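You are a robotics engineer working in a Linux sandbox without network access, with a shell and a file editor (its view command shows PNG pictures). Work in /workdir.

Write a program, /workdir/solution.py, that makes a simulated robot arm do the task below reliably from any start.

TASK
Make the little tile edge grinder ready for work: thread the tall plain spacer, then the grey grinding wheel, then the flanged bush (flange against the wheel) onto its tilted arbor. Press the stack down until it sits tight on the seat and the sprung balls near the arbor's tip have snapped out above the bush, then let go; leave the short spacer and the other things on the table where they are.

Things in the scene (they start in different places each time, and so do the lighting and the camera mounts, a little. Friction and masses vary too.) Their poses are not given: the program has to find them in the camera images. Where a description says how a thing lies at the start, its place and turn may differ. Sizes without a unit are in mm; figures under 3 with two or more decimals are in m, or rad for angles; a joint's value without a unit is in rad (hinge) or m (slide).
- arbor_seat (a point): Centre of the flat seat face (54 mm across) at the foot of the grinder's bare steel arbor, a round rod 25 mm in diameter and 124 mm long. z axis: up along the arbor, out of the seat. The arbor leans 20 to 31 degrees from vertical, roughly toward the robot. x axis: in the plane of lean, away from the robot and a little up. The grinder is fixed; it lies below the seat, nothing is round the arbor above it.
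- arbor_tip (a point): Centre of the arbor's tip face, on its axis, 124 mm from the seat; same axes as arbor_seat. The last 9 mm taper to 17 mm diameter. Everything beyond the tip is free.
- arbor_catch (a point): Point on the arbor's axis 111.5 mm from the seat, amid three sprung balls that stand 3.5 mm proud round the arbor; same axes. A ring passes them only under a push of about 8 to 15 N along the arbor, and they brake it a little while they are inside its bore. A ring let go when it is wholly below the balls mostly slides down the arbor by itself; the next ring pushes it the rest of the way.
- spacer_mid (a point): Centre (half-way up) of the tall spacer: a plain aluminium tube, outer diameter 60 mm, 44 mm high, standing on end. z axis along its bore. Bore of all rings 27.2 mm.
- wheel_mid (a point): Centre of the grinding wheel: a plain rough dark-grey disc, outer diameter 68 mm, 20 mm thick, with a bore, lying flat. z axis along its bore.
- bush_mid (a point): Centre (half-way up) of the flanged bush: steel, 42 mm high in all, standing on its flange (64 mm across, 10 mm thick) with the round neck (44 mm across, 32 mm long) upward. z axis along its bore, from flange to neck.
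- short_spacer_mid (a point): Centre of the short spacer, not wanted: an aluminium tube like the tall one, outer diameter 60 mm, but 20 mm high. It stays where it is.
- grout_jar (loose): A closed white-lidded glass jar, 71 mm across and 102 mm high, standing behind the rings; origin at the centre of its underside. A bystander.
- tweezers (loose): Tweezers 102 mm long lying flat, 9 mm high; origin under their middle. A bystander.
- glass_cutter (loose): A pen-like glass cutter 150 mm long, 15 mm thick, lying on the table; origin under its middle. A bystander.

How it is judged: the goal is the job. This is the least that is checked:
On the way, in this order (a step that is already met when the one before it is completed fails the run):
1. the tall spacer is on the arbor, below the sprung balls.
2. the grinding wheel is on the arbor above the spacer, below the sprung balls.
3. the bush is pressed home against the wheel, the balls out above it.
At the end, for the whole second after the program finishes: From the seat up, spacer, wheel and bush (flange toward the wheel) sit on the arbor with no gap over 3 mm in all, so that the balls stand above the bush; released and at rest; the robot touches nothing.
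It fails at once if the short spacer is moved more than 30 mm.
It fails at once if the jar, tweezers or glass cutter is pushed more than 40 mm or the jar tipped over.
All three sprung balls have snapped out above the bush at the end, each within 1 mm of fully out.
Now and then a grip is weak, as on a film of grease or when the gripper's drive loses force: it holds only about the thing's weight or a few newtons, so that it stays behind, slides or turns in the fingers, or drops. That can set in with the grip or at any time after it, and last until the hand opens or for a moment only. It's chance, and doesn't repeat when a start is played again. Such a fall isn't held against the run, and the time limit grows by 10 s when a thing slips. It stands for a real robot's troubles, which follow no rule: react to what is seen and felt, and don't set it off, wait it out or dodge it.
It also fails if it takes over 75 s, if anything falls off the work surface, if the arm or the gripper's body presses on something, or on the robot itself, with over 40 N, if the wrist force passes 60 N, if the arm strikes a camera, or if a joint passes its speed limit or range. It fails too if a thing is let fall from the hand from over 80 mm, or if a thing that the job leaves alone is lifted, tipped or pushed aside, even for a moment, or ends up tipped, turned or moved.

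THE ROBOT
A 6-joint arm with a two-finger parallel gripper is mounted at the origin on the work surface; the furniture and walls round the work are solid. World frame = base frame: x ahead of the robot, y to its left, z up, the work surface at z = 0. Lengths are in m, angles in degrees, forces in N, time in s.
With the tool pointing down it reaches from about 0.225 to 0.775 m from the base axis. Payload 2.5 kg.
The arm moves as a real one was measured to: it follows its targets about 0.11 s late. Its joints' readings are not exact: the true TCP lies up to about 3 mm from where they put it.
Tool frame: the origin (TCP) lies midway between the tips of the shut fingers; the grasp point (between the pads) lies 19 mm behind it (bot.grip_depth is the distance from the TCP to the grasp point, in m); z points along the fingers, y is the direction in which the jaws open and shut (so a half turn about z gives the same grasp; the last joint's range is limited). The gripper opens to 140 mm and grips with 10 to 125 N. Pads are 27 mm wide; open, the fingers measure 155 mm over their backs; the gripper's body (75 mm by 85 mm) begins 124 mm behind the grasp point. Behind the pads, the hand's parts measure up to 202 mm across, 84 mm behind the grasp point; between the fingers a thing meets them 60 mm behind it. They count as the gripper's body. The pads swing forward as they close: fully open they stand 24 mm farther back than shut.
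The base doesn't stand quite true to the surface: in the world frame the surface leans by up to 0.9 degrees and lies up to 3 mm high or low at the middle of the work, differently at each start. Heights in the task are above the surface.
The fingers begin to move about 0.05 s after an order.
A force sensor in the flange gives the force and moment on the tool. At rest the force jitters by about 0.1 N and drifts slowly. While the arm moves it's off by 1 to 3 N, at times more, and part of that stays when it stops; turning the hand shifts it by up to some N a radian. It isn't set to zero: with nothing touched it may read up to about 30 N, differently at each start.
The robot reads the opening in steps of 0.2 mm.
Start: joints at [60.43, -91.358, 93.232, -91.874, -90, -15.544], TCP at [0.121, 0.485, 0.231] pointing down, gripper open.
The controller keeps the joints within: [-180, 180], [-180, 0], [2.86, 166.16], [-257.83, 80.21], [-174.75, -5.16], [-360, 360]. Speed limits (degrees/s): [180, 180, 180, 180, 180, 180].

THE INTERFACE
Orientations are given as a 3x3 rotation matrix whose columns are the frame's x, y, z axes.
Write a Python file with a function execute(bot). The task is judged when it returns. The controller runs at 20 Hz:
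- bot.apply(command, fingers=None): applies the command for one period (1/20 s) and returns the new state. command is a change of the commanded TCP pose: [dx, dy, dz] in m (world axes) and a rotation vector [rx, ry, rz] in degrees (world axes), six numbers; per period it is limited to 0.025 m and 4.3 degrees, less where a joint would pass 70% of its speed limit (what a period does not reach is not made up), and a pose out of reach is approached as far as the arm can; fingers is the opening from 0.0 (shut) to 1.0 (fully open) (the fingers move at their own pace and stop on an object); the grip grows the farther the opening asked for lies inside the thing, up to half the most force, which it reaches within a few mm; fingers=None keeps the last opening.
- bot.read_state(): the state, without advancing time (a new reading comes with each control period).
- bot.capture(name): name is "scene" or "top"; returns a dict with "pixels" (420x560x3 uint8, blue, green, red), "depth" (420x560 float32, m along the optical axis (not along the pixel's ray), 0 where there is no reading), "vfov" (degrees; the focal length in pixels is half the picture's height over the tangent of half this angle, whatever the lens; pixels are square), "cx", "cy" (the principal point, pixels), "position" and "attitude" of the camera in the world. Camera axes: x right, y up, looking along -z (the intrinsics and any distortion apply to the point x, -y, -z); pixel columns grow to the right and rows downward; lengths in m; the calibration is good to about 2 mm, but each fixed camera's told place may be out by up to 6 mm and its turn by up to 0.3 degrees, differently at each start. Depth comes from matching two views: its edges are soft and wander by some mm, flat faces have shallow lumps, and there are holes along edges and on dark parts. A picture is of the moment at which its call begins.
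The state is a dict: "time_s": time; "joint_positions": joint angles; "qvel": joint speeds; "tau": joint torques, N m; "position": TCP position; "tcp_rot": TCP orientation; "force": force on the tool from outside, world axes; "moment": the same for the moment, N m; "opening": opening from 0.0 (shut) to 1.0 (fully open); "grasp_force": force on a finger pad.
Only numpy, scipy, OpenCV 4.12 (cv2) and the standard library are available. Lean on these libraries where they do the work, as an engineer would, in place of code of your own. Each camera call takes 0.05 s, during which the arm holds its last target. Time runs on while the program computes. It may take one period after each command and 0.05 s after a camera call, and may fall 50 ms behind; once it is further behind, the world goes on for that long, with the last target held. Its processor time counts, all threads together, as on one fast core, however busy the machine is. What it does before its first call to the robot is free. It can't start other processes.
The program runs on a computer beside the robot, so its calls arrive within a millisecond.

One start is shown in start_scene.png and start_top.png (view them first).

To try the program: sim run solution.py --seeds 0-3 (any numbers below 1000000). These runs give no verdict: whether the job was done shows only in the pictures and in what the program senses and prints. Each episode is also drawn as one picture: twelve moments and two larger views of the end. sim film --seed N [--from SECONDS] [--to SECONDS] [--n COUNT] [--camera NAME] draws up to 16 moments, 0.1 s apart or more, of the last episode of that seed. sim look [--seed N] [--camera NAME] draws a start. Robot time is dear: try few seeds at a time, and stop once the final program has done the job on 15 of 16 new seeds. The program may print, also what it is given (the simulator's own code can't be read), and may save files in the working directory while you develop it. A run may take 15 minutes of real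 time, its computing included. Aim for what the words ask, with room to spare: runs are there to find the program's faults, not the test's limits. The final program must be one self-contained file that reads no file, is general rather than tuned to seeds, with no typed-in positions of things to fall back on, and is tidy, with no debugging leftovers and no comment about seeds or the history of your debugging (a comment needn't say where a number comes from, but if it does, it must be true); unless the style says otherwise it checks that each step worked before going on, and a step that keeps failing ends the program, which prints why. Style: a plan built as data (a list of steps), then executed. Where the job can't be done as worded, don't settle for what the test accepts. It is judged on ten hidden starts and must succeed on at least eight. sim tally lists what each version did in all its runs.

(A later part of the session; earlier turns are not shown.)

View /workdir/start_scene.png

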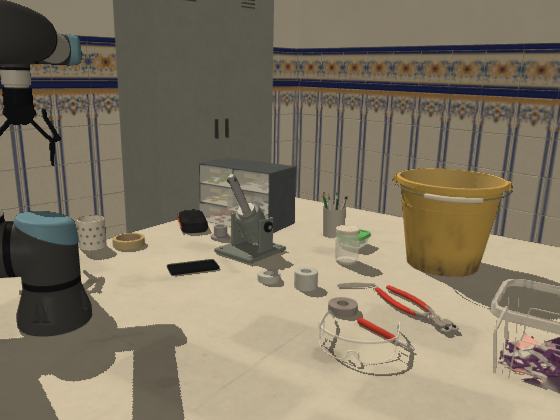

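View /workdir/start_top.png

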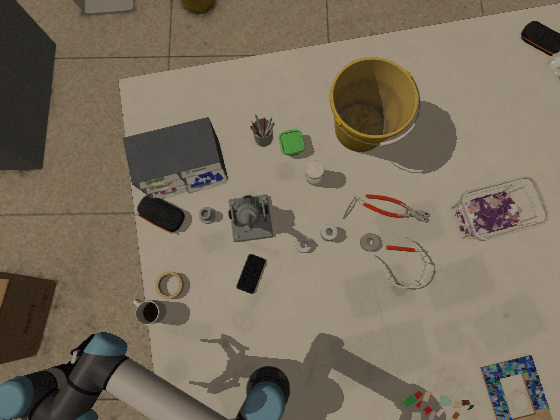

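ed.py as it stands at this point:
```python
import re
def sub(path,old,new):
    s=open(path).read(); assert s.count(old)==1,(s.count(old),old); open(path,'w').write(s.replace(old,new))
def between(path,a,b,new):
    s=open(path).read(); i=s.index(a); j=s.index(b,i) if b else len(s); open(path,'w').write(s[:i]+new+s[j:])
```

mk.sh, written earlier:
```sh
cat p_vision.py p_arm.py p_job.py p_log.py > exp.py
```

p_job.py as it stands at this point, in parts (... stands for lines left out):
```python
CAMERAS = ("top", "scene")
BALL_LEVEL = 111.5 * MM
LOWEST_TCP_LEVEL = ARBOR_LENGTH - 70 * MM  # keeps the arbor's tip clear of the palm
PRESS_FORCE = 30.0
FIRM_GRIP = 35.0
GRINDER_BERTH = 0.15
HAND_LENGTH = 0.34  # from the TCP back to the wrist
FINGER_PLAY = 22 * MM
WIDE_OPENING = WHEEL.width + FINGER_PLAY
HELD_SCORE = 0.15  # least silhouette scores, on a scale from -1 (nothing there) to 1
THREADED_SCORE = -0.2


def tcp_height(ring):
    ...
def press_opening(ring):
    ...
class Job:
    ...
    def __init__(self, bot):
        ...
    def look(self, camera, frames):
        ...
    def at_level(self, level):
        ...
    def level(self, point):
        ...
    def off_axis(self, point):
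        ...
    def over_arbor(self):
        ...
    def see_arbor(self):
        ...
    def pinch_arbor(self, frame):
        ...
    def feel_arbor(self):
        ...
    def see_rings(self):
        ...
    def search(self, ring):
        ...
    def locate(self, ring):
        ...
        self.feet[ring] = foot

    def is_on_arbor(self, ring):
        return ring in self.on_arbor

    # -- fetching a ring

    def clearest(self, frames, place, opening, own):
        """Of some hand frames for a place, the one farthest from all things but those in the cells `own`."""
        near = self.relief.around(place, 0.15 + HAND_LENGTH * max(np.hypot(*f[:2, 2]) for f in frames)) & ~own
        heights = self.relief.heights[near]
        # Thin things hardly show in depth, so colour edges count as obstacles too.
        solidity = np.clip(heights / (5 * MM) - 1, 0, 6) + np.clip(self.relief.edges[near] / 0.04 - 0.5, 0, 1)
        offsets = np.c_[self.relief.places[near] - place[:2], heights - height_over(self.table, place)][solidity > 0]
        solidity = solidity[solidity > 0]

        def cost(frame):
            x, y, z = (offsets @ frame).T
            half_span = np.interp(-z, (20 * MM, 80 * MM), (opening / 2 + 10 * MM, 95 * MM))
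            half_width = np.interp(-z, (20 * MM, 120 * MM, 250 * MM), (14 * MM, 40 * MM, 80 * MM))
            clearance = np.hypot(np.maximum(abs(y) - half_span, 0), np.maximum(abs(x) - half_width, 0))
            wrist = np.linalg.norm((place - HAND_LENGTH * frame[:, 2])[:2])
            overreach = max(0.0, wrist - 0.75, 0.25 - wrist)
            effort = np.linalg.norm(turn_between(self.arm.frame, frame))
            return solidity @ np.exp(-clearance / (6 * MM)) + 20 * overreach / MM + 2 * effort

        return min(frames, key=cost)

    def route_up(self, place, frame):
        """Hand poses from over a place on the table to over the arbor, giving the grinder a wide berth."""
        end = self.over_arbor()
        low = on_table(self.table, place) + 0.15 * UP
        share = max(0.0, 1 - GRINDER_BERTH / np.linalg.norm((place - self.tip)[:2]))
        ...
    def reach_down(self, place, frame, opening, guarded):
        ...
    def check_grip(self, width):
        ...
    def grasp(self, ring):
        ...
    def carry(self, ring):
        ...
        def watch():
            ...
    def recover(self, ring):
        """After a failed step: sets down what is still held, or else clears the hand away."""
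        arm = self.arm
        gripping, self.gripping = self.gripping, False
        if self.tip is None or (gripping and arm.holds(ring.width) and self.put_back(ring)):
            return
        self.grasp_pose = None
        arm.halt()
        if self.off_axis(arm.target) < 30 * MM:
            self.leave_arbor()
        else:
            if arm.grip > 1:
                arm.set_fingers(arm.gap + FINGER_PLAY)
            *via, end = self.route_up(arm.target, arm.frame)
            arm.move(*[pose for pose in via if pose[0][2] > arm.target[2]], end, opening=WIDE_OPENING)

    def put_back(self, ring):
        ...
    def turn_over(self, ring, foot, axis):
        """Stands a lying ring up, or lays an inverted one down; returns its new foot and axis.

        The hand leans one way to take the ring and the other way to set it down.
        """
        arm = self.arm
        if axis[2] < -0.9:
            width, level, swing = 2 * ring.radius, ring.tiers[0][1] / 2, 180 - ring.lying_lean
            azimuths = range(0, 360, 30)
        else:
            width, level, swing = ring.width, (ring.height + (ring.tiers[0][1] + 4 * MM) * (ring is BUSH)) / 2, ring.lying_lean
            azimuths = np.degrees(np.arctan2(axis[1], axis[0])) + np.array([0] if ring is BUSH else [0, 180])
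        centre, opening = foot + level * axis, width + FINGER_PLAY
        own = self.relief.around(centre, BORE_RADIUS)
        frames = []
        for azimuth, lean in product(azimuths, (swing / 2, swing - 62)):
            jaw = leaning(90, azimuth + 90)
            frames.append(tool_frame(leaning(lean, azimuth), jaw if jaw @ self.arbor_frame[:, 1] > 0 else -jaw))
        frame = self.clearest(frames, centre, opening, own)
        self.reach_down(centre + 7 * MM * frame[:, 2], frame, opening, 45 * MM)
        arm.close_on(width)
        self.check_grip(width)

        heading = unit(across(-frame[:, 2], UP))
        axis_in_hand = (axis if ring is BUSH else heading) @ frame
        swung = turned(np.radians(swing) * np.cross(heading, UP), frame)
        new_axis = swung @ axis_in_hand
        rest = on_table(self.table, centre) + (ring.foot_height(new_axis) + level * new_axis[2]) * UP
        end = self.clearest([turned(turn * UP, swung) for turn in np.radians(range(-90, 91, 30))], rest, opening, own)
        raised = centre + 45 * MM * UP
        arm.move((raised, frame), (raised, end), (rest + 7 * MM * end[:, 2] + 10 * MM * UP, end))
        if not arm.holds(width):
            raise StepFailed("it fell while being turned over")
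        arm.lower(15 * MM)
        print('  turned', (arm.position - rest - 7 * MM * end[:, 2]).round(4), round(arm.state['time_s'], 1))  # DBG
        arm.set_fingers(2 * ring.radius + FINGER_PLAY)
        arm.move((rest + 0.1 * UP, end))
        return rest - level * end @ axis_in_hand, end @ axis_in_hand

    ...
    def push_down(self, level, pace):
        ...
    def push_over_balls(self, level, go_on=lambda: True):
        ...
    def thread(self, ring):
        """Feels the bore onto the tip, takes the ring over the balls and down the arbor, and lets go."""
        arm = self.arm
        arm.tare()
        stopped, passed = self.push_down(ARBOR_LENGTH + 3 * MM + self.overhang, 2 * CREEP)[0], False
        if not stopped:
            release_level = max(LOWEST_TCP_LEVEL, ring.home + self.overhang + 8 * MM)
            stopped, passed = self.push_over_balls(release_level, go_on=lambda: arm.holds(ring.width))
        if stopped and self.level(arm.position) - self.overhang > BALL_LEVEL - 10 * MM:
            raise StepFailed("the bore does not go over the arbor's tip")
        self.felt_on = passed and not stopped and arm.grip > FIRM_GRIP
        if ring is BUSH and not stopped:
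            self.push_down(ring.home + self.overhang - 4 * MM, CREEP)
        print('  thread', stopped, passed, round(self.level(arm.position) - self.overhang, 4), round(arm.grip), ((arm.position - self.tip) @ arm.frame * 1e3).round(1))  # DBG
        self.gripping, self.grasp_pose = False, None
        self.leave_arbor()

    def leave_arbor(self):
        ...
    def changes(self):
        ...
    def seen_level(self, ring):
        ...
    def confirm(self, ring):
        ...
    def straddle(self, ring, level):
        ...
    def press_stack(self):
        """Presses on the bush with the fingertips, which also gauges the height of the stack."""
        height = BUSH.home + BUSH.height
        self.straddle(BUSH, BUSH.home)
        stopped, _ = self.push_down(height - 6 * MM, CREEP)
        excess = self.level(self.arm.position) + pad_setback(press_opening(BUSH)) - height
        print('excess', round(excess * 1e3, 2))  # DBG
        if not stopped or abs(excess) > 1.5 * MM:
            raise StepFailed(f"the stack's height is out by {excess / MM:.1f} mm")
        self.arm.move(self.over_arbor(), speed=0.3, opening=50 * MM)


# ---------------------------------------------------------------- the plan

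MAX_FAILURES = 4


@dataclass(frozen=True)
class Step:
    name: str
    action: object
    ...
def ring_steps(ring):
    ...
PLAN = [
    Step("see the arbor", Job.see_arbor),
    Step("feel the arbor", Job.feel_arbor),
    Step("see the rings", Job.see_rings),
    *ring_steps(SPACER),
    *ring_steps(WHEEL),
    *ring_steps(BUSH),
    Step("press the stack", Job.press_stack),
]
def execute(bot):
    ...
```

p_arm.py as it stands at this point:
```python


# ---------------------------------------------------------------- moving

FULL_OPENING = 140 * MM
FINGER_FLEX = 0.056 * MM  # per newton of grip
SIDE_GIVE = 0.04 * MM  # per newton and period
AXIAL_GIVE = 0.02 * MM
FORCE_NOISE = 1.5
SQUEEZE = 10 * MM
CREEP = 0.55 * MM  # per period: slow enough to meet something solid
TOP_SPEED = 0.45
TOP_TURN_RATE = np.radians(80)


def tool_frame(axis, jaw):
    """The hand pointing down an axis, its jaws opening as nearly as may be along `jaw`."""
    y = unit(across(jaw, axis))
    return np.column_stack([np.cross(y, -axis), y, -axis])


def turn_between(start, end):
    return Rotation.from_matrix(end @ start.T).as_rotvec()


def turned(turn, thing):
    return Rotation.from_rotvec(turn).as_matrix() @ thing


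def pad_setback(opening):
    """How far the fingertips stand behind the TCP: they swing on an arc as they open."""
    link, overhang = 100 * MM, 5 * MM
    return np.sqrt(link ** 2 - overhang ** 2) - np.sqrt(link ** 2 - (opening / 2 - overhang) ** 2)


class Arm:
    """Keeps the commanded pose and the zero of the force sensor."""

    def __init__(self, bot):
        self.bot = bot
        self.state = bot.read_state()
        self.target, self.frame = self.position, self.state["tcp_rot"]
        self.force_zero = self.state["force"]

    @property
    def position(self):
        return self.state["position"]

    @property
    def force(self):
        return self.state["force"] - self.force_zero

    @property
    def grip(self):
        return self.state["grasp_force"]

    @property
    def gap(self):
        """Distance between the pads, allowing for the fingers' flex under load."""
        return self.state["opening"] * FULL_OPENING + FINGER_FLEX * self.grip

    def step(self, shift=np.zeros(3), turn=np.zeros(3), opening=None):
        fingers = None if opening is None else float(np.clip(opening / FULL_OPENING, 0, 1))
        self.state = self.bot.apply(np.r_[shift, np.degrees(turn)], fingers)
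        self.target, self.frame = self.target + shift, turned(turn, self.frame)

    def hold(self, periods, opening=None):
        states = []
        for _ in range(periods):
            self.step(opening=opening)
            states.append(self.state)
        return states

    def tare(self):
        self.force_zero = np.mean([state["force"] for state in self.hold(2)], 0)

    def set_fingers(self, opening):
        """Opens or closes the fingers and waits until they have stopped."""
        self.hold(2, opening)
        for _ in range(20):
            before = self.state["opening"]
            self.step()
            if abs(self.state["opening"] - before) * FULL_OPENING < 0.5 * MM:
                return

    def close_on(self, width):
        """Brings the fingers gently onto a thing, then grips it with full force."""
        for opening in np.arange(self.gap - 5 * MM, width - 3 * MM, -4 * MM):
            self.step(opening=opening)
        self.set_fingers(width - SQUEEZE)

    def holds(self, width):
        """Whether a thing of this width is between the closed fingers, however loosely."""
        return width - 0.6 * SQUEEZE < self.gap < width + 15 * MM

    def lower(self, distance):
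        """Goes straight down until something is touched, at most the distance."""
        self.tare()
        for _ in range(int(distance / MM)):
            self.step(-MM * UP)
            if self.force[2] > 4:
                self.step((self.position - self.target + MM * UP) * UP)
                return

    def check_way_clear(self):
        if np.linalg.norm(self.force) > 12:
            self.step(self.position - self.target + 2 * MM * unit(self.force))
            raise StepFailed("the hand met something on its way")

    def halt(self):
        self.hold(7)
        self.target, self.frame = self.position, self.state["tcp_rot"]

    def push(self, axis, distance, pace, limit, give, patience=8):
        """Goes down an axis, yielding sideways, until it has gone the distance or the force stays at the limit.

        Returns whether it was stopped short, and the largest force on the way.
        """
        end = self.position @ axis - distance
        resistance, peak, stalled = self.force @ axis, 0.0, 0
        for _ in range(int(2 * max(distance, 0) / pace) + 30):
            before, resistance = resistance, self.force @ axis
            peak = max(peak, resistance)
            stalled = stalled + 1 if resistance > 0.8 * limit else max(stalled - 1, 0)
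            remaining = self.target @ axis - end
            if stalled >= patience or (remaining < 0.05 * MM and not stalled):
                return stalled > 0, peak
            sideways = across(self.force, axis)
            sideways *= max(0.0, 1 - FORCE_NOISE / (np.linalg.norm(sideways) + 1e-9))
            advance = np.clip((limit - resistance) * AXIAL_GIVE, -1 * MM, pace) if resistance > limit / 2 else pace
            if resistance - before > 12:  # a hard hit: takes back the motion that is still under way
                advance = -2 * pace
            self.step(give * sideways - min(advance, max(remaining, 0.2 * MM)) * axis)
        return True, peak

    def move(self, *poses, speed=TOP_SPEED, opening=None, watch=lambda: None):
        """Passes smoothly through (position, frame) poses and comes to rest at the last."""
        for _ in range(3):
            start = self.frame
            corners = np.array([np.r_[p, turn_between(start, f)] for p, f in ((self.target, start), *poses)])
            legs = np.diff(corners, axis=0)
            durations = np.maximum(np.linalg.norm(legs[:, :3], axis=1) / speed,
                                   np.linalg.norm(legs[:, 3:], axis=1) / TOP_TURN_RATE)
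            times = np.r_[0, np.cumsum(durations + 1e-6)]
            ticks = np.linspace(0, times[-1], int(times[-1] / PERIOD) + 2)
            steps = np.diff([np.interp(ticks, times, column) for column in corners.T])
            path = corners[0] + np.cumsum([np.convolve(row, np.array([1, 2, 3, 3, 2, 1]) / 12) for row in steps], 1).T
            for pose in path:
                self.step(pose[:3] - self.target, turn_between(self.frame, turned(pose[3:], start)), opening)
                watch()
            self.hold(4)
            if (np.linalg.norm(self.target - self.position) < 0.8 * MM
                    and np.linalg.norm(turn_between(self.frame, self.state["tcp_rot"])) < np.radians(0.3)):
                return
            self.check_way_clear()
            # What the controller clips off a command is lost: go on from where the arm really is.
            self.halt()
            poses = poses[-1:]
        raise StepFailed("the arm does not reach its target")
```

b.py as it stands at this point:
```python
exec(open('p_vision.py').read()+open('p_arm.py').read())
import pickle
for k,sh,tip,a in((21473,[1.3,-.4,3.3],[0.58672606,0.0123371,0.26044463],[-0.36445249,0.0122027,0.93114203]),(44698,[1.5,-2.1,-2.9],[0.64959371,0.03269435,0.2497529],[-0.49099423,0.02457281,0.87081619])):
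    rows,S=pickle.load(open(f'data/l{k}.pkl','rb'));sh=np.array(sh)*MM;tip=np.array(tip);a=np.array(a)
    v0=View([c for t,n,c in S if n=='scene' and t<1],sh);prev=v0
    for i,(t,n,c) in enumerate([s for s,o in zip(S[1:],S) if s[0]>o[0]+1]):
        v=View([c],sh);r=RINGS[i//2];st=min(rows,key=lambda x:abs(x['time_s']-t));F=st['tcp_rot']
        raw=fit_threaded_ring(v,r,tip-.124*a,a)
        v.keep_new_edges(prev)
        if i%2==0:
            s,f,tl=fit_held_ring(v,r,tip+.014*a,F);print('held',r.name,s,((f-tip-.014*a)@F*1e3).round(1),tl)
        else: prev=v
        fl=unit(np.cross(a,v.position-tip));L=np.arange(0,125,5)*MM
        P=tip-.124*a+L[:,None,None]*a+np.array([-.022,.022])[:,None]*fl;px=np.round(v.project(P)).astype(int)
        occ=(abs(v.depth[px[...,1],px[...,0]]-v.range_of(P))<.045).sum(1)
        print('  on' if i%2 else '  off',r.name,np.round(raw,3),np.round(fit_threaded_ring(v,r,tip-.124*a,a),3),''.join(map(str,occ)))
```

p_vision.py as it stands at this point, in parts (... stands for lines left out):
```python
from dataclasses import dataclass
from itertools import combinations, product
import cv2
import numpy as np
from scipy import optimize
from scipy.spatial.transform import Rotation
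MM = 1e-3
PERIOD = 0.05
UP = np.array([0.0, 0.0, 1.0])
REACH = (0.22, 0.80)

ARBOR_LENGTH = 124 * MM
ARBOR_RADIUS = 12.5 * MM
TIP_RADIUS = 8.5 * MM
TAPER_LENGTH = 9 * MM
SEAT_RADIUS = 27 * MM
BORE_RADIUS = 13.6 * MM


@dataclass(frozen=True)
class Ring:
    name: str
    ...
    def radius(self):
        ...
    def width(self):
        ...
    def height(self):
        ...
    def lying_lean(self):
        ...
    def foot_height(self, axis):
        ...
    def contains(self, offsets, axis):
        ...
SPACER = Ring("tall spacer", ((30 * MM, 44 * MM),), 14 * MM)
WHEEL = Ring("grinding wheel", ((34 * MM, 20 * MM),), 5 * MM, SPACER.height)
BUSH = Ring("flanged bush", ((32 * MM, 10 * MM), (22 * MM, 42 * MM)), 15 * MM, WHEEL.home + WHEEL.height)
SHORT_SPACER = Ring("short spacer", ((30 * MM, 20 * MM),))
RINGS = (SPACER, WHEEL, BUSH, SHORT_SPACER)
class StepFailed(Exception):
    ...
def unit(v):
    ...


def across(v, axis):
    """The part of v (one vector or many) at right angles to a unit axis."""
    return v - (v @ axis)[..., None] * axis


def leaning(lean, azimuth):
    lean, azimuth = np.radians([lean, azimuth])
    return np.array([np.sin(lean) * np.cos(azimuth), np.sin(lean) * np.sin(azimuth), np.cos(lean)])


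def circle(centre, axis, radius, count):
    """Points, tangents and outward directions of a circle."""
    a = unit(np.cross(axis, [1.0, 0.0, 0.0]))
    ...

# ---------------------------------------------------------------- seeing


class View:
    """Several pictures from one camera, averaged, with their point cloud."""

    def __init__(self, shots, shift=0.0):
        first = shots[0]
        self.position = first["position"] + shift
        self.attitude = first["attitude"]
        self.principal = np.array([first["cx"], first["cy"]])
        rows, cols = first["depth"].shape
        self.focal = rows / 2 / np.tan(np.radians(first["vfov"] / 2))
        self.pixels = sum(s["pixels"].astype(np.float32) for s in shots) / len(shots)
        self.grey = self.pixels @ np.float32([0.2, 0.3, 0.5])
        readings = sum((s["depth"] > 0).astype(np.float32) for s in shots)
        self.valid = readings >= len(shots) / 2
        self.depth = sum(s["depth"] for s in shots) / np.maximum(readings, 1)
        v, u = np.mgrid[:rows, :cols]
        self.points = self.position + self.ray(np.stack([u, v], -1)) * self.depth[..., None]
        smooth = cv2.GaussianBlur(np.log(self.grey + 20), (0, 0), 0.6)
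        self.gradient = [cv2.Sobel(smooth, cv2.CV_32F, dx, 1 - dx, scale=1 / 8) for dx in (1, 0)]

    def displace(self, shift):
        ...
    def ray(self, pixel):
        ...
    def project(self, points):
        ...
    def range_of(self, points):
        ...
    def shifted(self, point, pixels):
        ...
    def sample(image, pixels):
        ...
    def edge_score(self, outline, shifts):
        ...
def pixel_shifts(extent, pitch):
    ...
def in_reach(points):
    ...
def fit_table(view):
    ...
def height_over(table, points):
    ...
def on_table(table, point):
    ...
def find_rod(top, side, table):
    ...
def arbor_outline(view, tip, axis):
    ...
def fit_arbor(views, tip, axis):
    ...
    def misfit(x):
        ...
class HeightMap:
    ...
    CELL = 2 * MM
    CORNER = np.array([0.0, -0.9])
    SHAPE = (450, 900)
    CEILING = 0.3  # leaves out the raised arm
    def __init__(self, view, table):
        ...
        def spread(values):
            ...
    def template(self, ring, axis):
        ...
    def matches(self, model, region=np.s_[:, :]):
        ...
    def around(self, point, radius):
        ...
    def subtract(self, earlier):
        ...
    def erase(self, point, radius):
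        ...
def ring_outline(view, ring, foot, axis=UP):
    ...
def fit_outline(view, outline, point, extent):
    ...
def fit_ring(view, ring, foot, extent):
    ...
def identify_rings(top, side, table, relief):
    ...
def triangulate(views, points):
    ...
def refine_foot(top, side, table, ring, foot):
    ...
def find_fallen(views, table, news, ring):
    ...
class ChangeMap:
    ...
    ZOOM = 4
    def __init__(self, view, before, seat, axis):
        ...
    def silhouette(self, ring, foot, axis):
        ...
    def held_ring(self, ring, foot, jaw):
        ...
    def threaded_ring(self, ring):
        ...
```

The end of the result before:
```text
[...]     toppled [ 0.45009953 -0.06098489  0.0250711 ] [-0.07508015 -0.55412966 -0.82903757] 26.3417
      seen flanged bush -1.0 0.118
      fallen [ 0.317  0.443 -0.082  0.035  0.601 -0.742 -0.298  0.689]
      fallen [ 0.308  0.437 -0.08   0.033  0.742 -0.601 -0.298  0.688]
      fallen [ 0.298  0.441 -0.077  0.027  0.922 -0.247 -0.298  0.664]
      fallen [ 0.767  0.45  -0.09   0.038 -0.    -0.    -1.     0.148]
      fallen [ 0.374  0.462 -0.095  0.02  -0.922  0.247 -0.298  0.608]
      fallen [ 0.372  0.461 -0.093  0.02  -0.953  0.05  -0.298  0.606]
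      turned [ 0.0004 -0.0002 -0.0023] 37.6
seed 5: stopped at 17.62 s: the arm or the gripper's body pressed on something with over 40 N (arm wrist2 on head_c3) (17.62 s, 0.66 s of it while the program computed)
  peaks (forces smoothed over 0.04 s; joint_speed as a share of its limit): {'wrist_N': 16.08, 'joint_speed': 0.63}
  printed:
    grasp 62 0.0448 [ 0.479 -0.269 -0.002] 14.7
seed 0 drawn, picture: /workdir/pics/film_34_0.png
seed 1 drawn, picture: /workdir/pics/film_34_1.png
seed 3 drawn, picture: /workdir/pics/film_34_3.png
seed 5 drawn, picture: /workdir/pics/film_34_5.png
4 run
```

```bash
cd /workdir; sim film --seed 3 --from 33.5 --to 39.1 --n 12 --camera scene
```

View /workdir/pics/film_34_3.png

```text
picture: /workdir/pics/part_2_3.png
```

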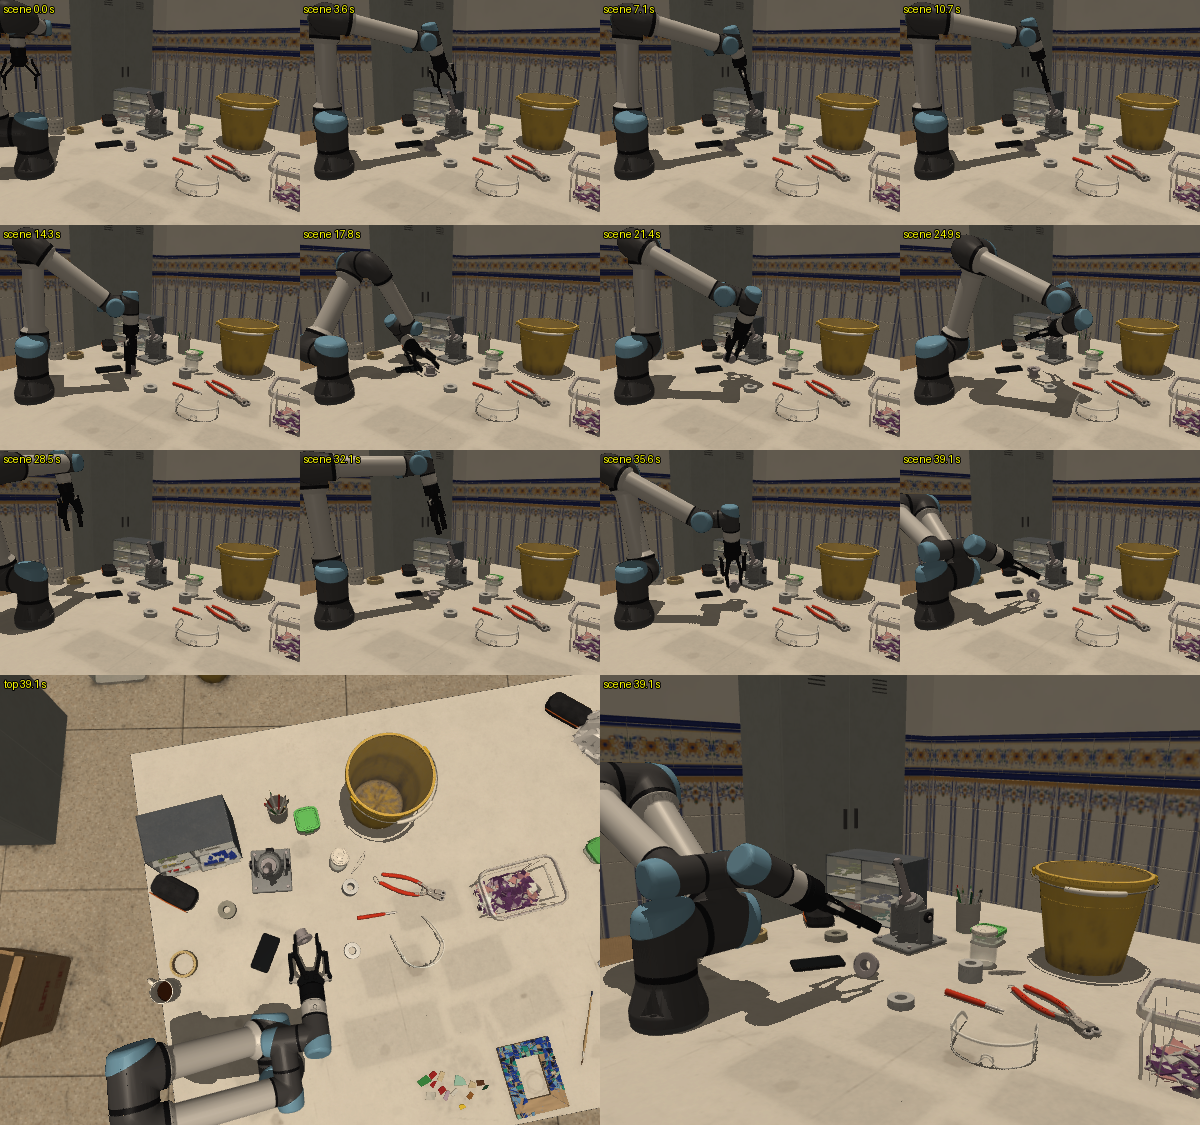

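```bash
cd /workdir; cat > e6.py <<'E'
from ed import *
p='p_job.py'
sub(p,"def clearest(self, frames, place, opening, own):","def clearest(self, frames, place, opening, own, most_cost=np.inf):")
sub(p,"0.25 - wrist","0.33 - wrist")
sub(p,"        return min(frames, key=cost)\n",'''        best = min(frames, key=cost)
        if cost(best) > most_cost:
            raise StepFailed("there is no room for the hand")
        return best
''')
sub(p,"self.clearest(frames, centre, opening, own)","self.clearest(frames, centre, opening, own, CROWDED)")
sub(p,"        end = self.clearest([turned(turn * UP, swung) for turn in np.radians(range(-90, 91, 30))], rest, opening, own)\n","        frames = [turned(turn * UP, swung) for turn in np.radians(range(-90, 91, 30))]\n        end = self.clearest(frames, rest, opening, own, CROWDED)\n")
sub(p,"        arm.move((raised, frame), (raised, end), (rest","        upright = tool_frame(UP, frame[:, 1] + end[:, 1])\n        arm.move((raised, frame), (raised, upright), (raised, end), (rest")
sub(p,"arm.move((rest + 0.1 * UP, end))","arm.move((rest + 0.08 * UP, end), (rest + 0.11 * UP, tool_frame(UP, end[:, 1])))")
sub(p,"FINGER_PLAY = 22","CROWDED = 1500.0  # cost of a hand pose that is surely blocked\nFINGER_PLAY = 22")
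E
echo "{24022:[('topple',2,146,0)]}" > faults.txt
python3 e6.py && sh mk.sh && sim run expf.py --seeds 3,14 | grep -v -e pinch -e touch -e shifts
```

```text
seed 3: ran (52.9 s, 1.45 s of it while the program computed)
  peaks (forces smoothed over 0.04 s; joint_speed as a share of its limit): {'wrist_N': 25.28, 'joint_speed': 0.69}
  printed:
    grasp 61 0.0449 [ 0.451 -0.061 -0.003] 14.7
    toppled [ 0.45025801 -0.06121288  0.02509877] [-0.0753297  -0.55409579 -0.82903757] 26.325
      seen flanged bush -1.0 0.118
      fallen [ 0.297  0.441 -0.077  0.028  0.922 -0.247 -0.298  0.662]
      fallen [ 0.287  0.44  -0.079  0.029  0.891 -0.342 -0.298  0.663]
      fallen [ 0.285  0.44  -0.079  0.027  0.943 -0.149 -0.298  0.67 ]
      fallen [ 0.779  0.45  -0.09   0.038 -0.    -0.    -1.     0.16 ]
      fallen [ 0.377  0.461 -0.093  0.02  -0.953  0.05  -0.298  0.613]
      fallen [ 0.375  0.462 -0.094  0.02  -0.943  0.149 -0.298  0.612]
      turned [ 0.0001  0.0001 -0.0014] 37.2
      turned [0.0005 0.0001 0.0011] 44.7
    grasp 61 0.0438 [ 0.45  -0.068 -0.003] 49.0
      inspect 0.41 0 [ 1.3 -0.   2. ]
    The grinder is ready.
    log 24022 t 51.6
seed 14: ran (52.08 s, 0.98 s of it while the program computed)
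  peaks (forces smoothed over 0.04 s; joint_speed as a share of its limit): {'wrist_N': 34.35, 'joint_speed': 0.48}
  printed:
    grasp 63 0.0614 [ 0.468  0.343 -0.   ] 15.6
      inspect 0.51 0 [-3.4 -0.   0.4]
      balls 18.6 0.1107 [3.5 0.  2.3]
      thread False True 0.0453 64 [ 3.7  0.2 67.8]
      seen tall spacer 0.83 0.002
    grasp 63 0.0686 [ 0.652 -0.276  0.003] 27.1
      inspect 0.8 0 [-0.2 -0.  -0.7]
      balls 19.7 0.1087 [ 0.1  0.1 14.5]
      thread False True 0.0561 64 [ 0.4 -0.  67. ]
      seen grinding wheel 0.85 0.044
    grasp 62 0.0445 [ 0.533 -0.212  0.002] 38.5
      inspect 0.43 0 [-1.5  0.  -0.3]
      balls 18.2 0.1087 [1.6 0.3 1.7]
      thread False True 0.0651 65 [ 1.8  0.7 45.3]
      seen flanged bush 0.88 0.064
    excess -0.07
    The grinder is ready.
    log 10758 t 50.78
seed 3 drawn, picture: /workdir/pics/film_36_3.png
seed 14 drawn, picture: /workdir/pics/film_36_14.png
2 run
```

```bash
cd /workdir; cat > head.txt <<'E'
"""Threads spacer, grinding wheel and flanged bush onto the tilted arbor of a tile grinder.

The cameras give the arbor's direction, touch gives its exact place, and that in turn corrects
the cameras. Each ring is looked at in the hand, pushed on under force control, and looked at
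again on the arbor. Last, the fingertips press the stack home and gauge its height.
The steps are listed in PLAN, at the end of the file.
"""

E
python3 - <<'E'
from ed import *
sub('p_job.py','MAX_FAILURES = 4','MAX_FAILURES = 5')
sub('p_job.py','''        self.arm.move(self.over_arbor(), speed=0.3, opening=50 * MM)
''','''        self.leave_arbor()
        print(f"The stack is pressed home, {(height + excess) / MM:.1f} mm high.")
''')
s=open('p_arm.py').read();i=s.index('def turn_between');j=s.index('def pad_setback');blk=s[i:j]
sub('p_arm.py',blk,'');sub('p_vision.py','def leaning(',blk+'def leaning(')
sub('p_vision.py','TAPER_LENGTH = 9 * MM\n','')
sub('p_vision.py','def __init__(self, shots, shift=0.0)','def __init__(self, shots, shift)')
sub('p_vision.py','def leaning(lean, azimuth):\n','def leaning(lean, azimuth):\n    """The unit vector that leans from the vertical toward an azimuth, both in degrees."""\n')
E
echo "cat head.txt p_vision.py p_arm.py p_job.py | grep -v '# DBG' > solution.py" >> mk.sh; sh mk.sh; python3 -c "import solution"; awk 'length>120{print FILENAME":"NR": "length}' solution.py; sed -n '/-- moving/,$p' solution.py | head -400
```

```bash
cd /workdir; sleep 2; sed -n '/-- moving/,$p' solution.py | tail -n +401
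```

```text
solution.py:249: 124
solution.py:447: 122
solution.py:459: 122
solution.py:899: 127
# ---------------------------------------------------------------- moving

FULL_OPENING = 140 * MM
FINGER_FLEX = 0.056 * MM  # per newton of grip
SIDE_GIVE = 0.04 * MM  # per newton and period
AXIAL_GIVE = 0.02 * MM
FORCE_NOISE = 1.5
SQUEEZE = 10 * MM
CREEP = 0.55 * MM  # per period: slow enough to meet something solid
TOP_SPEED = 0.45
TOP_TURN_RATE = np.radians(80)


def tool_frame(axis, jaw):
    """The hand pointing down an axis, its jaws opening as nearly as may be along `jaw`."""
    y = unit(across(jaw, axis))
    return np.column_stack([np.cross(y, -axis), y, -axis])


def pad_setback(opening):
    """How far the fingertips stand behind the TCP: they swing on an arc as they open."""
    link, overhang = 100 * MM, 5 * MM
    return np.sqrt(link ** 2 - overhang ** 2) - np.sqrt(link ** 2 - (opening / 2 - overhang) ** 2)


class Arm:
    """Keeps the commanded pose and the zero of the force sensor."""

    def __init__(self, bot):
        self.bot = bot
        self.state = bot.read_state()
        self.target, self.frame = self.position, self.state["tcp_rot"]
        self.force_zero = self.state["force"]

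    @property
    def position(self):
        return self.state["position"]

    @property
    def force(self):
        return self.state["force"] - self.force_zero

    @property
    def grip(self):
        return self.state["grasp_force"]

    @property
    def gap(self):
        """Distance between the pads, allowing for the fingers' flex under load."""
        return self.state["opening"] * FULL_OPENING + FINGER_FLEX * self.grip

    def step(self, shift=np.zeros(3), turn=np.zeros(3), opening=None):
        fingers = None if opening is None else float(np.clip(opening / FULL_OPENING, 0, 1))
        self.state = self.bot.apply(np.r_[shift, np.degrees(turn)], fingers)
        self.target, self.frame = self.target + shift, turned(turn, self.frame)

    def hold(self, periods, opening=None):
        states = []
        for _ in range(periods):
            self.step(opening=opening)
            states.append(self.state)
        return states

    def tare(self):
        self.force_zero = np.mean([state["force"] for state in self.hold(2)], 0)

    def set_fingers(self, opening):
        """Opens or closes the fingers and waits until they have stopped."""
        self.hold(2, opening)
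        for _ in range(20):
            before = self.state["opening"]
            self.step()
            if abs(self.state["opening"] - before) * FULL_OPENING < 0.5 * MM:
                return

    def close_on(self, width):
        """Brings the fingers gently onto a thing, then grips it with full force."""
        for opening in np.arange(self.gap - 5 * MM, width - 3 * MM, -4 * MM):
            self.step(opening=opening)
        self.set_fingers(width - SQUEEZE)

    def holds(self, width):
        """Whether a thing of this width is between the closed fingers, however loosely."""
        return width - 0.6 * SQUEEZE < self.gap < width + 15 * MM

    def lower(self, distance):
        """Goes straight down until something is touched, at most the distance."""
        self.tare()
        for _ in range(int(distance / MM)):
            self.step(-MM * UP)
            if self.force[2] > 4:
                self.step((self.position - self.target + MM * UP) * UP)
                return

    def check_way_clear(self):
        if np.linalg.norm(self.force) > 12:
            self.step(self.position - self.target + 2 * MM * unit(self.force))
            raise StepFailed("the hand met something on its way")

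    def halt(self):
        self.hold(7)
        self.target, self.frame = self.position, self.state["tcp_rot"]

    def push(self, axis, distance, pace, limit, give, patience=8):
        """Goes down an axis, yielding sideways, until it has gone the distance or the force stays at the limit.

        Returns whether it was stopped short, and the largest force on the way.
        """
        end = self.position @ axis - distance
        resistance, peak, stalled = self.force @ axis, 0.0, 0
        for _ in range(int(2 * max(distance, 0) / pace) + 30):
            before, resistance = resistance, self.force @ axis
            peak = max(peak, resistance)
            stalled = stalled + 1 if resistance > 0.8 * limit else max(stalled - 1, 0)
            remaining = self.target @ axis - end
            if stalled >= patience or (remaining < 0.05 * MM and not stalled):
                return stalled > 0, peak
            sideways = across(self.force, axis)
            sideways *= max(0.0, 1 - FORCE_NOISE / (np.linalg.norm(sideways) + 1e-9))
            advance = np.clip((limit - resistance) * AXIAL_GIVE, -1 * MM, pace) if resistance > limit / 2 else pace
            if resistance - before > 12:  # a hard hit: takes back the motion that is still under way
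                advance = -2 * pace
            self.step(give * sideways - min(advance, max(remaining, 0.2 * MM)) * axis)
        return True, peak

    def move(self, *poses, speed=TOP_SPEED, opening=None, watch=lambda: None):
        """Passes smoothly through (position, frame) poses and comes to rest at the last."""
        for _ in range(3):
            start = self.frame
            corners = np.array([np.r_[p, turn_between(start, f)] for p, f in ((self.target, start), *poses)])
            legs = np.diff(corners, axis=0)
            durations = np.maximum(np.linalg.norm(legs[:, :3], axis=1) / speed,
                                   np.linalg.norm(legs[:, 3:], axis=1) / TOP_TURN_RATE)
            times = np.r_[0, np.cumsum(durations + 1e-6)]
            ticks = np.linspace(0, times[-1], int(times[-1] / PERIOD) + 2)
            steps = np.diff([np.interp(ticks, times, column) for column in corners.T])
            path = corners[0] + np.cumsum([np.convolve(row, np.array([1, 2, 3, 3, 2, 1]) / 12) for row in steps], 1).T
            for pose in path:
                self.step(pose[:3] - self.target, turn_between(self.frame, turned(pose[3:], start)), opening)
                watch()
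            self.hold(4)
            if (np.linalg.norm(self.target - self.position) < 0.8 * MM
                    and np.linalg.norm(turn_between(self.frame, self.state["tcp_rot"])) < np.radians(0.3)):
                return
            self.check_way_clear()
            # What the controller clips off a command is lost: go on from where the arm really is.
            self.halt()
            poses = poses[-1:]
        raise StepFailed("the arm does not reach its target")


# ---------------------------------------------------------------- the job

CAMERAS = ("top", "scene")
BALL_LEVEL = 111.5 * MM
LOWEST_TCP_LEVEL = ARBOR_LENGTH - 70 * MM  # keeps the arbor's tip clear of the palm
PRESS_FORCE = 30.0
FIRM_GRIP = 35.0
GRINDER_BERTH = 0.15
HAND_LENGTH = 0.34  # from the TCP back to the wrist
CROWDED = 1500.0  # cost of a hand pose that is surely blocked
FINGER_PLAY = 22 * MM
WIDE_OPENING = WHEEL.width + FINGER_PLAY
HELD_SCORE = 0.15  # least silhouette scores, on a scale from -1 (nothing there) to 1
THREADED_SCORE = -0.2


def tcp_height(ring):
    """Height of the TCP over the foot of a gripped ring."""
    return ring.grip_height - pad_setback(ring.width)


def press_opening(ring):
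    """The opening at which the fingertips pass the balls and bear on a ring's upper face."""
    return ring.width / 2 + 13 * MM


class Job:
    """What is known of the scene, and the actions that the plan is made of."""

    def __init__(self, bot):
        self.bot = bot
        self.arm = Arm(bot)
        self.rest_pose = self.arm.target, self.arm.frame
        self.camera_shift = dict.fromkeys(CAMERAS, 0.0)
        self.views = self.seen_tips = self.table = self.top_table = self.relief = None
        self.tip = self.axis = self.arbor_frame = None
        self.feet = {}  # of the rings known to stand on the table
        self.on_arbor = set()  # rings that slipped from the hand onto the arbor
        self.grasp_pose = None  # in which the ring in work is taken from the table
        self.gripping = False
        self.overhang = 0.0  # of the held ring's foot beyond the TCP
        self.arbor_before = None  # a view of the arbor without the ring in work
        self.felt_on = False
        self.doubted = set()  # rings once put back for looking askew

    def look(self, camera, frames):
        return View([self.bot.capture(camera) for _ in range(frames)], self.camera_shift[camera])

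    def at_level(self, level):
        """The point of the arbor's axis at a distance from the seat."""
        return self.tip + (level - ARBOR_LENGTH) * self.axis

    def level(self, point):
        return (point - self.tip) @ self.axis + ARBOR_LENGTH

    def off_axis(self, point):
        return np.linalg.norm(across(point - self.tip, self.axis))

    def over_arbor(self):
        return self.tip + 60 * MM * self.axis, self.arbor_frame

    # -- finding things

    def see_arbor(self):
        self.views = [self.look(camera, 5) for camera in CAMERAS]
        tables = [fit_table(view) for view in self.views]
        self.seen_tips, self.axis = fit_arbor(self.views, *find_rod(*self.views, tables[0]))
        self.tip = triangulate(self.views, self.seen_tips)
        # With the jaws along the side camera's sight line, every way a ring can slip shows in its picture.
        sight = self.tip - self.views[1].position
        self.arbor_frame = tool_frame(self.axis, sight * np.sign(sight @ self.arm.frame[:, 1]))

    def pinch_arbor(self, frame):
        """Closes on the arbor, letting it pull the hand onto its axis; returns the correction."""
        arm, jaw = self.arm, frame[:, 1]
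        opening, squeezed = 56 * MM, 2 * ARBOR_RADIUS - 2.5 * MM
        arm.move((self.tip - 35 * MM * self.axis, frame), speed=0.2, opening=70 * MM)
        arm.step(opening=opening)
        arm.tare()
        for _ in range(80):
            pull = arm.force @ jaw
            if opening == squeezed and abs(pull) < 4 and abs(arm.gap - 2 * ARBOR_RADIUS) < 2 * MM and arm.grip > 15:
                correction = (arm.position - self.tip) @ jaw
                self.tip = self.tip + correction * jaw
                arm.hold(2, 70 * MM)
                return correction
            opening = max(squeezed, opening - 2 * MM * max(0.0, 1 - abs(pull) / 16))
            arm.step(SIDE_GIVE * pull * jaw, opening=opening)
        raise StepFailed("the fingers do not find the arbor")

    def feel_arbor(self):
        """Measures the arbor's tip by touch, free of the errors of cameras and joints."""
        arm = self.arm
        crosswise = min((turned(sign * np.pi / 2 * self.axis, self.arbor_frame) for sign in (-1, 1)),
                        key=lambda frame: np.linalg.norm(turn_between(arm.frame, frame)))
        above = self.tip + 50 * MM * self.axis
        arm.move((np.r_[arm.target[:2], above[2]], arm.frame), (above, crosswise), opening=70 * MM)
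        self.pinch_arbor(crosswise)
        if abs(self.pinch_arbor(self.arbor_frame)) > 11 * MM:  # the first pinch was at the pads' edge
            self.pinch_arbor(crosswise)
        arm.move((self.tip + 16 * MM * self.axis, self.arbor_frame), opening=40 * MM)
        arm.set_fingers(0)
        arm.tare()
        touched, _ = arm.push(self.axis, 34 * MM, CREEP, 7.0, give=0, patience=3)
        if not touched:
            raise StepFailed("the fingers do not find the arbor's tip")
        self.tip = self.at_level(self.level(arm.position))
        arm.move(self.over_arbor(), opening=WIDE_OPENING)

    def see_rings(self):
        """Corrects both cameras by the felt tip, then finds the rings in the first pictures."""
        for camera, view, seen in zip(CAMERAS, self.views, self.seen_tips):
            shift = across(self.tip - seen, unit(seen - view.position))
            view.displace(shift - self.camera_shift[camera])
            self.camera_shift[camera] = shift
        top, side = self.views
        self.table, self.top_table = fit_table(side), fit_table(top)
        self.arbor_before = self.look("scene", 1)
        self.relief = HeightMap(top, self.top_table)
        rough = identify_rings(top, side, self.table, self.relief)
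        self.feet = {ring: refine_foot(top, side, self.table, ring, foot) for ring, foot in rough.items()}
        self.table[2] += np.median([height_over(self.table, foot) for foot in self.feet.values()])

    def search(self, ring):
        """Looks for a ring that has got away from the hand; returns its foot and axis."""
        over_arbor = self.over_arbor()
        aside = np.r_[self.rest_pose[0][:2], over_arbor[0][2]], self.rest_pose[1]
        for viewpoint in (over_arbor, aside):
            self.arm.move(viewpoint)
            views = [self.look("top", 4), self.look("scene", 1)]
            news = HeightMap(views[0], self.top_table)
            news.subtract(self.relief)
            found = find_fallen(views, self.table, news, ring)
            if found and (viewpoint is aside or news.known[news.around(found[0], 50 * MM)].mean() > 0.95):
                foot, axis = found
                return (refine_foot(*views, self.table, ring, foot) if axis[2] > 0.9 else foot), axis
        raise StepFailed("it is nowhere to be seen within reach")

    def locate(self, ring):
        """Makes sure that the ring stands upright at a known place, unless it fell onto the arbor."""
        if ring in self.feet:
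            return
        if self.seen_level(ring) is not None:
            self.on_arbor.add(ring)
            return
        foot, axis = self.search(ring)
        while axis[2] < 0.9:
            foot, axis = self.turn_over(ring, foot, axis)
        self.feet[ring] = foot

    def is_on_arbor(self, ring):
        return ring in self.on_arbor

    # -- fetching a ring

    def clearest(self, frames, place, opening, own, most_cost=np.inf):
        """Of some hand frames for a place, the one farthest from all things but those in the cells `own`."""
        near = self.relief.around(place, 0.15 + HAND_LENGTH * max(np.hypot(*f[:2, 2]) for f in frames)) & ~own
        heights = self.relief.heights[near]
        # Thin things hardly show in depth, so colour edges count as obstacles too.
        solidity = np.clip(heights / (5 * MM) - 1, 0, 6) + np.clip(self.relief.edges[near] / 0.04 - 0.5, 0, 1)
        offsets = np.c_[self.relief.places[near] - place[:2], heights - height_over(self.table, place)][solidity > 0]
        solidity = solidity[solidity > 0]

        def cost(frame):
            x, y, z = (offsets @ frame).T
            half_span = np.interp(-z, (20 * MM, 80 * MM), (opening / 2 + 10 * MM, 95 * MM))
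            half_width = np.interp(-z, (20 * MM, 120 * MM, 250 * MM), (14 * MM, 40 * MM, 80 * MM))
            clearance = np.hypot(np.maximum(abs(y) - half_span, 0), np.maximum(abs(x) - half_width, 0))
            wrist = np.linalg.norm((place - HAND_LENGTH * frame[:, 2])[:2])
            overreach = max(0.0, wrist - 0.75, 0.33 - wrist)
            effort = np.linalg.norm(turn_between(self.arm.frame, frame))
            return solidity @ np.exp(-clearance / (6 * MM)) + 20 * overreach / MM + 2 * effort

        best = min(frames, key=cost)
        if cost(best) > most_cost:
            raise StepFailed("there is no room for the hand")
        return best

    def route_up(self, place, frame):
        """Hand poses from over a place on the table to over the arbor, giving the grinder a wide berth."""
        end = self.over_arbor()
        low = on_table(self.table, place) + 0.15 * UP
        share = max(0.0, 1 - GRINDER_BERTH / np.linalg.norm((place - self.tip)[:2]))
        high = np.r_[(place + share * (self.tip - place))[:2], end[0][2] + 10 * MM]
        return [(low, frame), (high, turned(share * turn_between(frame, self.arbor_frame), frame)), end]

    def reach_down(self, place, frame, opening, guarded):
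        """Brings the open hand down to a place, the last stretch slowly and feeling for obstacles."""
        arm = self.arm
        if np.linalg.norm(arm.target - place) > 60 * MM:
            route = self.route_up(place, frame)[::-1]
            overhead = np.linalg.norm((arm.target - place)[:2]) < 50 * MM and arm.target[2] < route[-1][0][2] + 20 * MM
            arm.move(*route[-1 if overhead else 0:], (place + guarded * UP, frame), opening=opening)
        arm.tare()
        arm.move((place, frame), speed=0.06, watch=arm.check_way_clear)

    def check_grip(self, width):
        if self.arm.grip < FIRM_GRIP or abs(self.arm.gap - width) > 4 * MM:
            raise StepFailed(f"no firm grip ({self.arm.grip:.0f} N at {self.arm.gap / MM:.0f} mm)")

    def grasp(self, ring):
        foot = self.feet.pop(ring)
        opening = ring.width + FINGER_PLAY
        normal = unit(np.r_[-self.table[:2], 1])
        place = foot + tcp_height(ring) * normal
        self.relief.erase(foot, ring.radius + 10 * MM)
        if self.grasp_pose is None:
            straight = tool_frame(normal, self.arbor_frame[:, 1])
            frames = [turned(turn * normal, straight) for turn in np.radians(np.arange(-90, 90, 7.5))]
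            self.grasp_pose = place, self.clearest(frames, place, opening, self.relief.around(foot, ring.radius))
        self.reach_down(*self.grasp_pose, opening, ring.height - ring.grip_height + 8 * MM)
        self.arm.close_on(ring.width)
        self.gripping = True
        for _ in range(8):  # takes the weight gently
            self.check_grip(ring.width)
            self.arm.step(1.5 * MM * UP)

    def carry(self, ring):
        """Brings the ring over the arbor's tip and looks at how it sits in the fingers."""
        arm, frame = self.arm, self.arbor_frame

        def watch():
            if self.off_axis(arm.position) > 5 * MM:  # once in line, even a loose ring is best put on
                self.check_grip(ring.width)

        foot = self.tip + 22 * MM * self.axis
        self.overhang = tcp_height(ring)
        arm.move(*self.route_up(*self.grasp_pose), (foot + self.overhang * self.axis, frame), watch=watch)
        score, shift, tilt = self.changes().held_ring(ring, foot, frame[:, 1])
        if score < HELD_SCORE:
            return
        if abs(tilt) <= 4:
            self.overhang += max(0.0, -shift @ self.axis - 2 * MM)
            arm.step(-across(shift, self.axis))
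            arm.hold(4)
        elif ring not in self.doubted:  # the second time, touch decides
            self.doubted.add(ring)
            raise StepFailed(f"it has turned by {abs(tilt)} degrees in the fingers")

    # -- after a slip

    def recover(self, ring):
        """After a failed step: sets down what is still held, or else clears the hand away."""
        arm = self.arm
        gripping, self.gripping = self.gripping, False
        if self.tip is None or (gripping and arm.holds(ring.width) and self.put_back(ring)):
            return
        self.grasp_pose = None
```

```text
        arm.halt()
        if self.off_axis(arm.target) < 30 * MM:
            self.leave_arbor()
        else:
            if arm.grip > 1:
                arm.set_fingers(arm.gap + FINGER_PLAY)
            *via, end = self.route_up(arm.target, arm.frame)
            arm.move(*[pose for pose in via if pose[0][2] > arm.target[2]], end, opening=WIDE_OPENING)

    def put_back(self, ring):
        """Returns a badly held ring to where it stood, to be gripped anew; tells whether it got there."""
        arm, (place, frame) = self.arm, self.grasp_pose
        low, high, over_arbor = self.route_up(place, frame)
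        distance = np.linalg.norm((arm.target - place)[:2])
        route = [over_arbor] if self.off_axis(arm.target) < 15 * MM else []
        route += [high] if route or distance > np.linalg.norm((high[0] - place)[:2]) + 5 * MM else []
        route += [low] if arm.target[2] > low[0][2] else []
        clearance = np.clip(arm.target[2] - place[2], 0, ring.height - ring.grip_height + 8 * MM)
        arm.move(*route, (place + clearance * UP, frame))
        if arm.holds(ring.width):
            arm.lower(clearance)
        if not arm.holds(ring.width):
            return False
        self.feet[ring] = place + tcp_height(ring) * frame[:, 2]
        arm.set_fingers(ring.width + FINGER_PLAY)
        return True

    def turn_over(self, ring, foot, axis):
        """Stands a lying ring up, or lays an inverted one down; returns its new foot and axis.

        The hand leans one way to take the ring and the other way to set it down.
        """
        arm = self.arm
        if axis[2] < -0.9:
            width, level, swing = 2 * ring.radius, ring.tiers[0][1] / 2, 180 - ring.lying_lean
            azimuths = range(0, 360, 30)
        else:
            width, level, swing = ring.width, (ring.height + (ring.tiers[0][1] + 4 * MM) * (ring is BUSH)) / 2, ring.lying_lean
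            azimuths = np.degrees(np.arctan2(axis[1], axis[0])) + np.array([0] if ring is BUSH else [0, 180])
        centre, opening = foot + level * axis, width + FINGER_PLAY
        own = self.relief.around(centre, BORE_RADIUS)
        frames = []
        for azimuth, lean in product(azimuths, (swing / 2, swing - 62)):
            jaw = leaning(90, azimuth + 90)
            frames.append(tool_frame(leaning(lean, azimuth), jaw if jaw @ self.arbor_frame[:, 1] > 0 else -jaw))
        frame = self.clearest(frames, centre, opening, own, CROWDED)
        self.reach_down(centre + 7 * MM * frame[:, 2], frame, opening, 45 * MM)
        arm.close_on(width)
        self.check_grip(width)

        heading = unit(across(-frame[:, 2], UP))
        axis_in_hand = (axis if ring is BUSH else heading) @ frame
        swung = turned(np.radians(swing) * np.cross(heading, UP), frame)
        new_axis = swung @ axis_in_hand
        rest = on_table(self.table, centre) + (ring.foot_height(new_axis) + level * new_axis[2]) * UP
        frames = [turned(turn * UP, swung) for turn in np.radians(range(-90, 91, 30))]
        end = self.clearest(frames, rest, opening, own, CROWDED)
        raised = centre + 45 * MM * UP
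        upright = tool_frame(UP, frame[:, 1] + end[:, 1])
        arm.move((raised, frame), (raised, upright), (raised, end), (rest + 7 * MM * end[:, 2] + 10 * MM * UP, end))
        if not arm.holds(width):
            raise StepFailed("it fell while being turned over")
        arm.lower(15 * MM)
        arm.set_fingers(2 * ring.radius + FINGER_PLAY)
        arm.move((rest + 0.08 * UP, end), (rest + 0.11 * UP, tool_frame(UP, end[:, 1])))
        return rest - level * end @ axis_in_hand, end @ axis_in_hand

    # -- putting it on

    def push_down(self, level, pace):
        """Pushes down the arbor until the TCP is at a level. A held ring may guide the hand sideways."""
        give = SIDE_GIVE if self.gripping else 0.0
        return self.arm.push(self.axis, self.level(self.arm.position) - level, pace, PRESS_FORCE, give)

    def push_over_balls(self, level, go_on=lambda: True):
        """Creeps until the balls are felt to give way, then goes on faster until the TCP is at a level.

        Returns whether the hand was stopped short, and whether the balls gave way.
        """
        peak = 0.0
        while self.level(self.arm.target) > level + 0.1 * MM and go_on():
            stopped, force = self.push_down(max(level, self.level(self.arm.target) - 4 * CREEP), CREEP)
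            peak = max(peak, force)
            if stopped:
                return True, False
            if peak > 7 and force < 0.6 * peak:
                return self.push_down(level, 3 * CREEP)[0], True
        return False, False

    def thread(self, ring):
        """Feels the bore onto the tip, takes the ring over the balls and down the arbor, and lets go."""
        arm = self.arm
        arm.tare()
        stopped, passed = self.push_down(ARBOR_LENGTH + 3 * MM + self.overhang, 2 * CREEP)[0], False
        if not stopped:
            release_level = max(LOWEST_TCP_LEVEL, ring.home + self.overhang + 8 * MM)
            stopped, passed = self.push_over_balls(release_level, go_on=lambda: arm.holds(ring.width))
        if stopped and self.level(arm.position) - self.overhang > BALL_LEVEL - 10 * MM:
            raise StepFailed("the bore does not go over the arbor's tip")
        self.felt_on = passed and not stopped and arm.grip > FIRM_GRIP
        if ring is BUSH and not stopped:
            self.push_down(ring.home + self.overhang - 4 * MM, CREEP)
        self.gripping, self.grasp_pose = False, None
        self.leave_arbor()

    def leave_arbor(self):
        self.arm.set_fingers(WIDE_OPENING)
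        self.arm.move(self.over_arbor(), speed=0.3)

    def changes(self):
        return ChangeMap(self.look("scene", 1), self.arbor_before, self.at_level(0), self.axis)

    def seen_level(self, ring):
        """The level of a ring's foot on the arbor, or None if it is not seen there."""
        score, level = self.changes().threaded_ring(ring)
        return level if score > THREADED_SCORE else None

    def confirm(self, ring):
        """Checks that a ring is on the arbor, and pushes it on with the fingertips if the balls still hold it."""
        felt_on, self.felt_on = self.felt_on, False
        self.on_arbor.discard(ring)
        highest = max(BALL_LEVEL - 8 * MM - ring.height, ring.home + 5 * MM)
        level = self.seen_level(ring)
        if level is not None and level > highest:
            askew = 18 * MM if level > BALL_LEVEL - 5 * MM else 0.0  # on top of the balls it may hang askew
            self.straddle(ring, level + askew)
            self.push_over_balls(max(BALL_LEVEL - 25 * MM, ring.home + ring.height + 3 * MM))
            self.leave_arbor()
            level = self.seen_level(ring)
        if level is None and not felt_on:
            raise StepFailed("it is not on the arbor")
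        if level is not None and level > highest + 2 * MM:
            raise StepFailed("it is stuck on the balls")
        self.arbor_before = self.look("scene", 1)

    def straddle(self, ring, level):
        """Brings the fingertips to either side of the arbor, a little above a ring whose foot is at a level."""
        self.arm.set_fingers(press_opening(ring))
        self.arm.move((self.at_level(level + ring.height + 10 * MM), self.arbor_frame), speed=0.2)
        self.arm.tare()

    def press_stack(self):
        """Presses on the bush with the fingertips, which also gauges the height of the stack."""
        height = BUSH.home + BUSH.height
        self.straddle(BUSH, BUSH.home)
        stopped, _ = self.push_down(height - 6 * MM, CREEP)
        excess = self.level(self.arm.position) + pad_setback(press_opening(BUSH)) - height
        if not stopped or abs(excess) > 1.5 * MM:
            raise StepFailed(f"the stack's height is out by {excess / MM:.1f} mm")
        self.leave_arbor()
        print(f"The stack is pressed home, {(height + excess) / MM:.1f} mm high.")


# ---------------------------------------------------------------- the plan

MAX_FAILURES = 5


@dataclass(frozen=True)
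class Step:
    name: str
    action: object
    ring: Ring = None
    resume_at: str = None  # the step to go on from after a failure, if not this one
    skip_if: object = None


def ring_steps(ring):
    locate = f"locate the {ring.name}"
    return [
        Step(locate, Job.locate, ring),
        Step(f"grasp the {ring.name}", Job.grasp, ring, locate, skip_if=Job.is_on_arbor),
        Step(f"carry the {ring.name}", Job.carry, ring, locate, skip_if=Job.is_on_arbor),
        Step(f"thread the {ring.name}", Job.thread, ring, locate, skip_if=Job.is_on_arbor),
        Step(f"confirm the {ring.name}", Job.confirm, ring, locate),
    ]


PLAN = [
    Step("see the arbor", Job.see_arbor),
    Step("feel the arbor", Job.feel_arbor),
    Step("see the rings", Job.see_rings),
    *ring_steps(SPACER),
    *ring_steps(WHEEL),
    *ring_steps(BUSH),
    Step("press the stack", Job.press_stack),
]


def execute(bot):
    job = Job(bot)
    names = [step.name for step in PLAN]
    failures = dict.fromkeys(names, 0)
    index = 0
    while index < len(PLAN):
        step = PLAN[index]
        try:
            if not (step.skip_if and step.skip_if(job, step.ring)):
                step.action(job, *([step.ring] if step.ring else []))
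            index += 1
        except StepFailed as failure:
            print(f"{job.arm.state['time_s']:.1f} s, {step.name}: {failure}")
            failures[step.name] += 1
            try:
                job.recover(step.ring)
            except StepFailed as obstacle:
                print(f"Giving up, cannot recover: {obstacle}")
                return
            if failures[step.name] == MAX_FAILURES:
                print(f"Giving up, '{step.name}' keeps failing: {failure}")
                return
            index = names.index(step.resume_at or step.name)
    print("The grinder is ready.")
```

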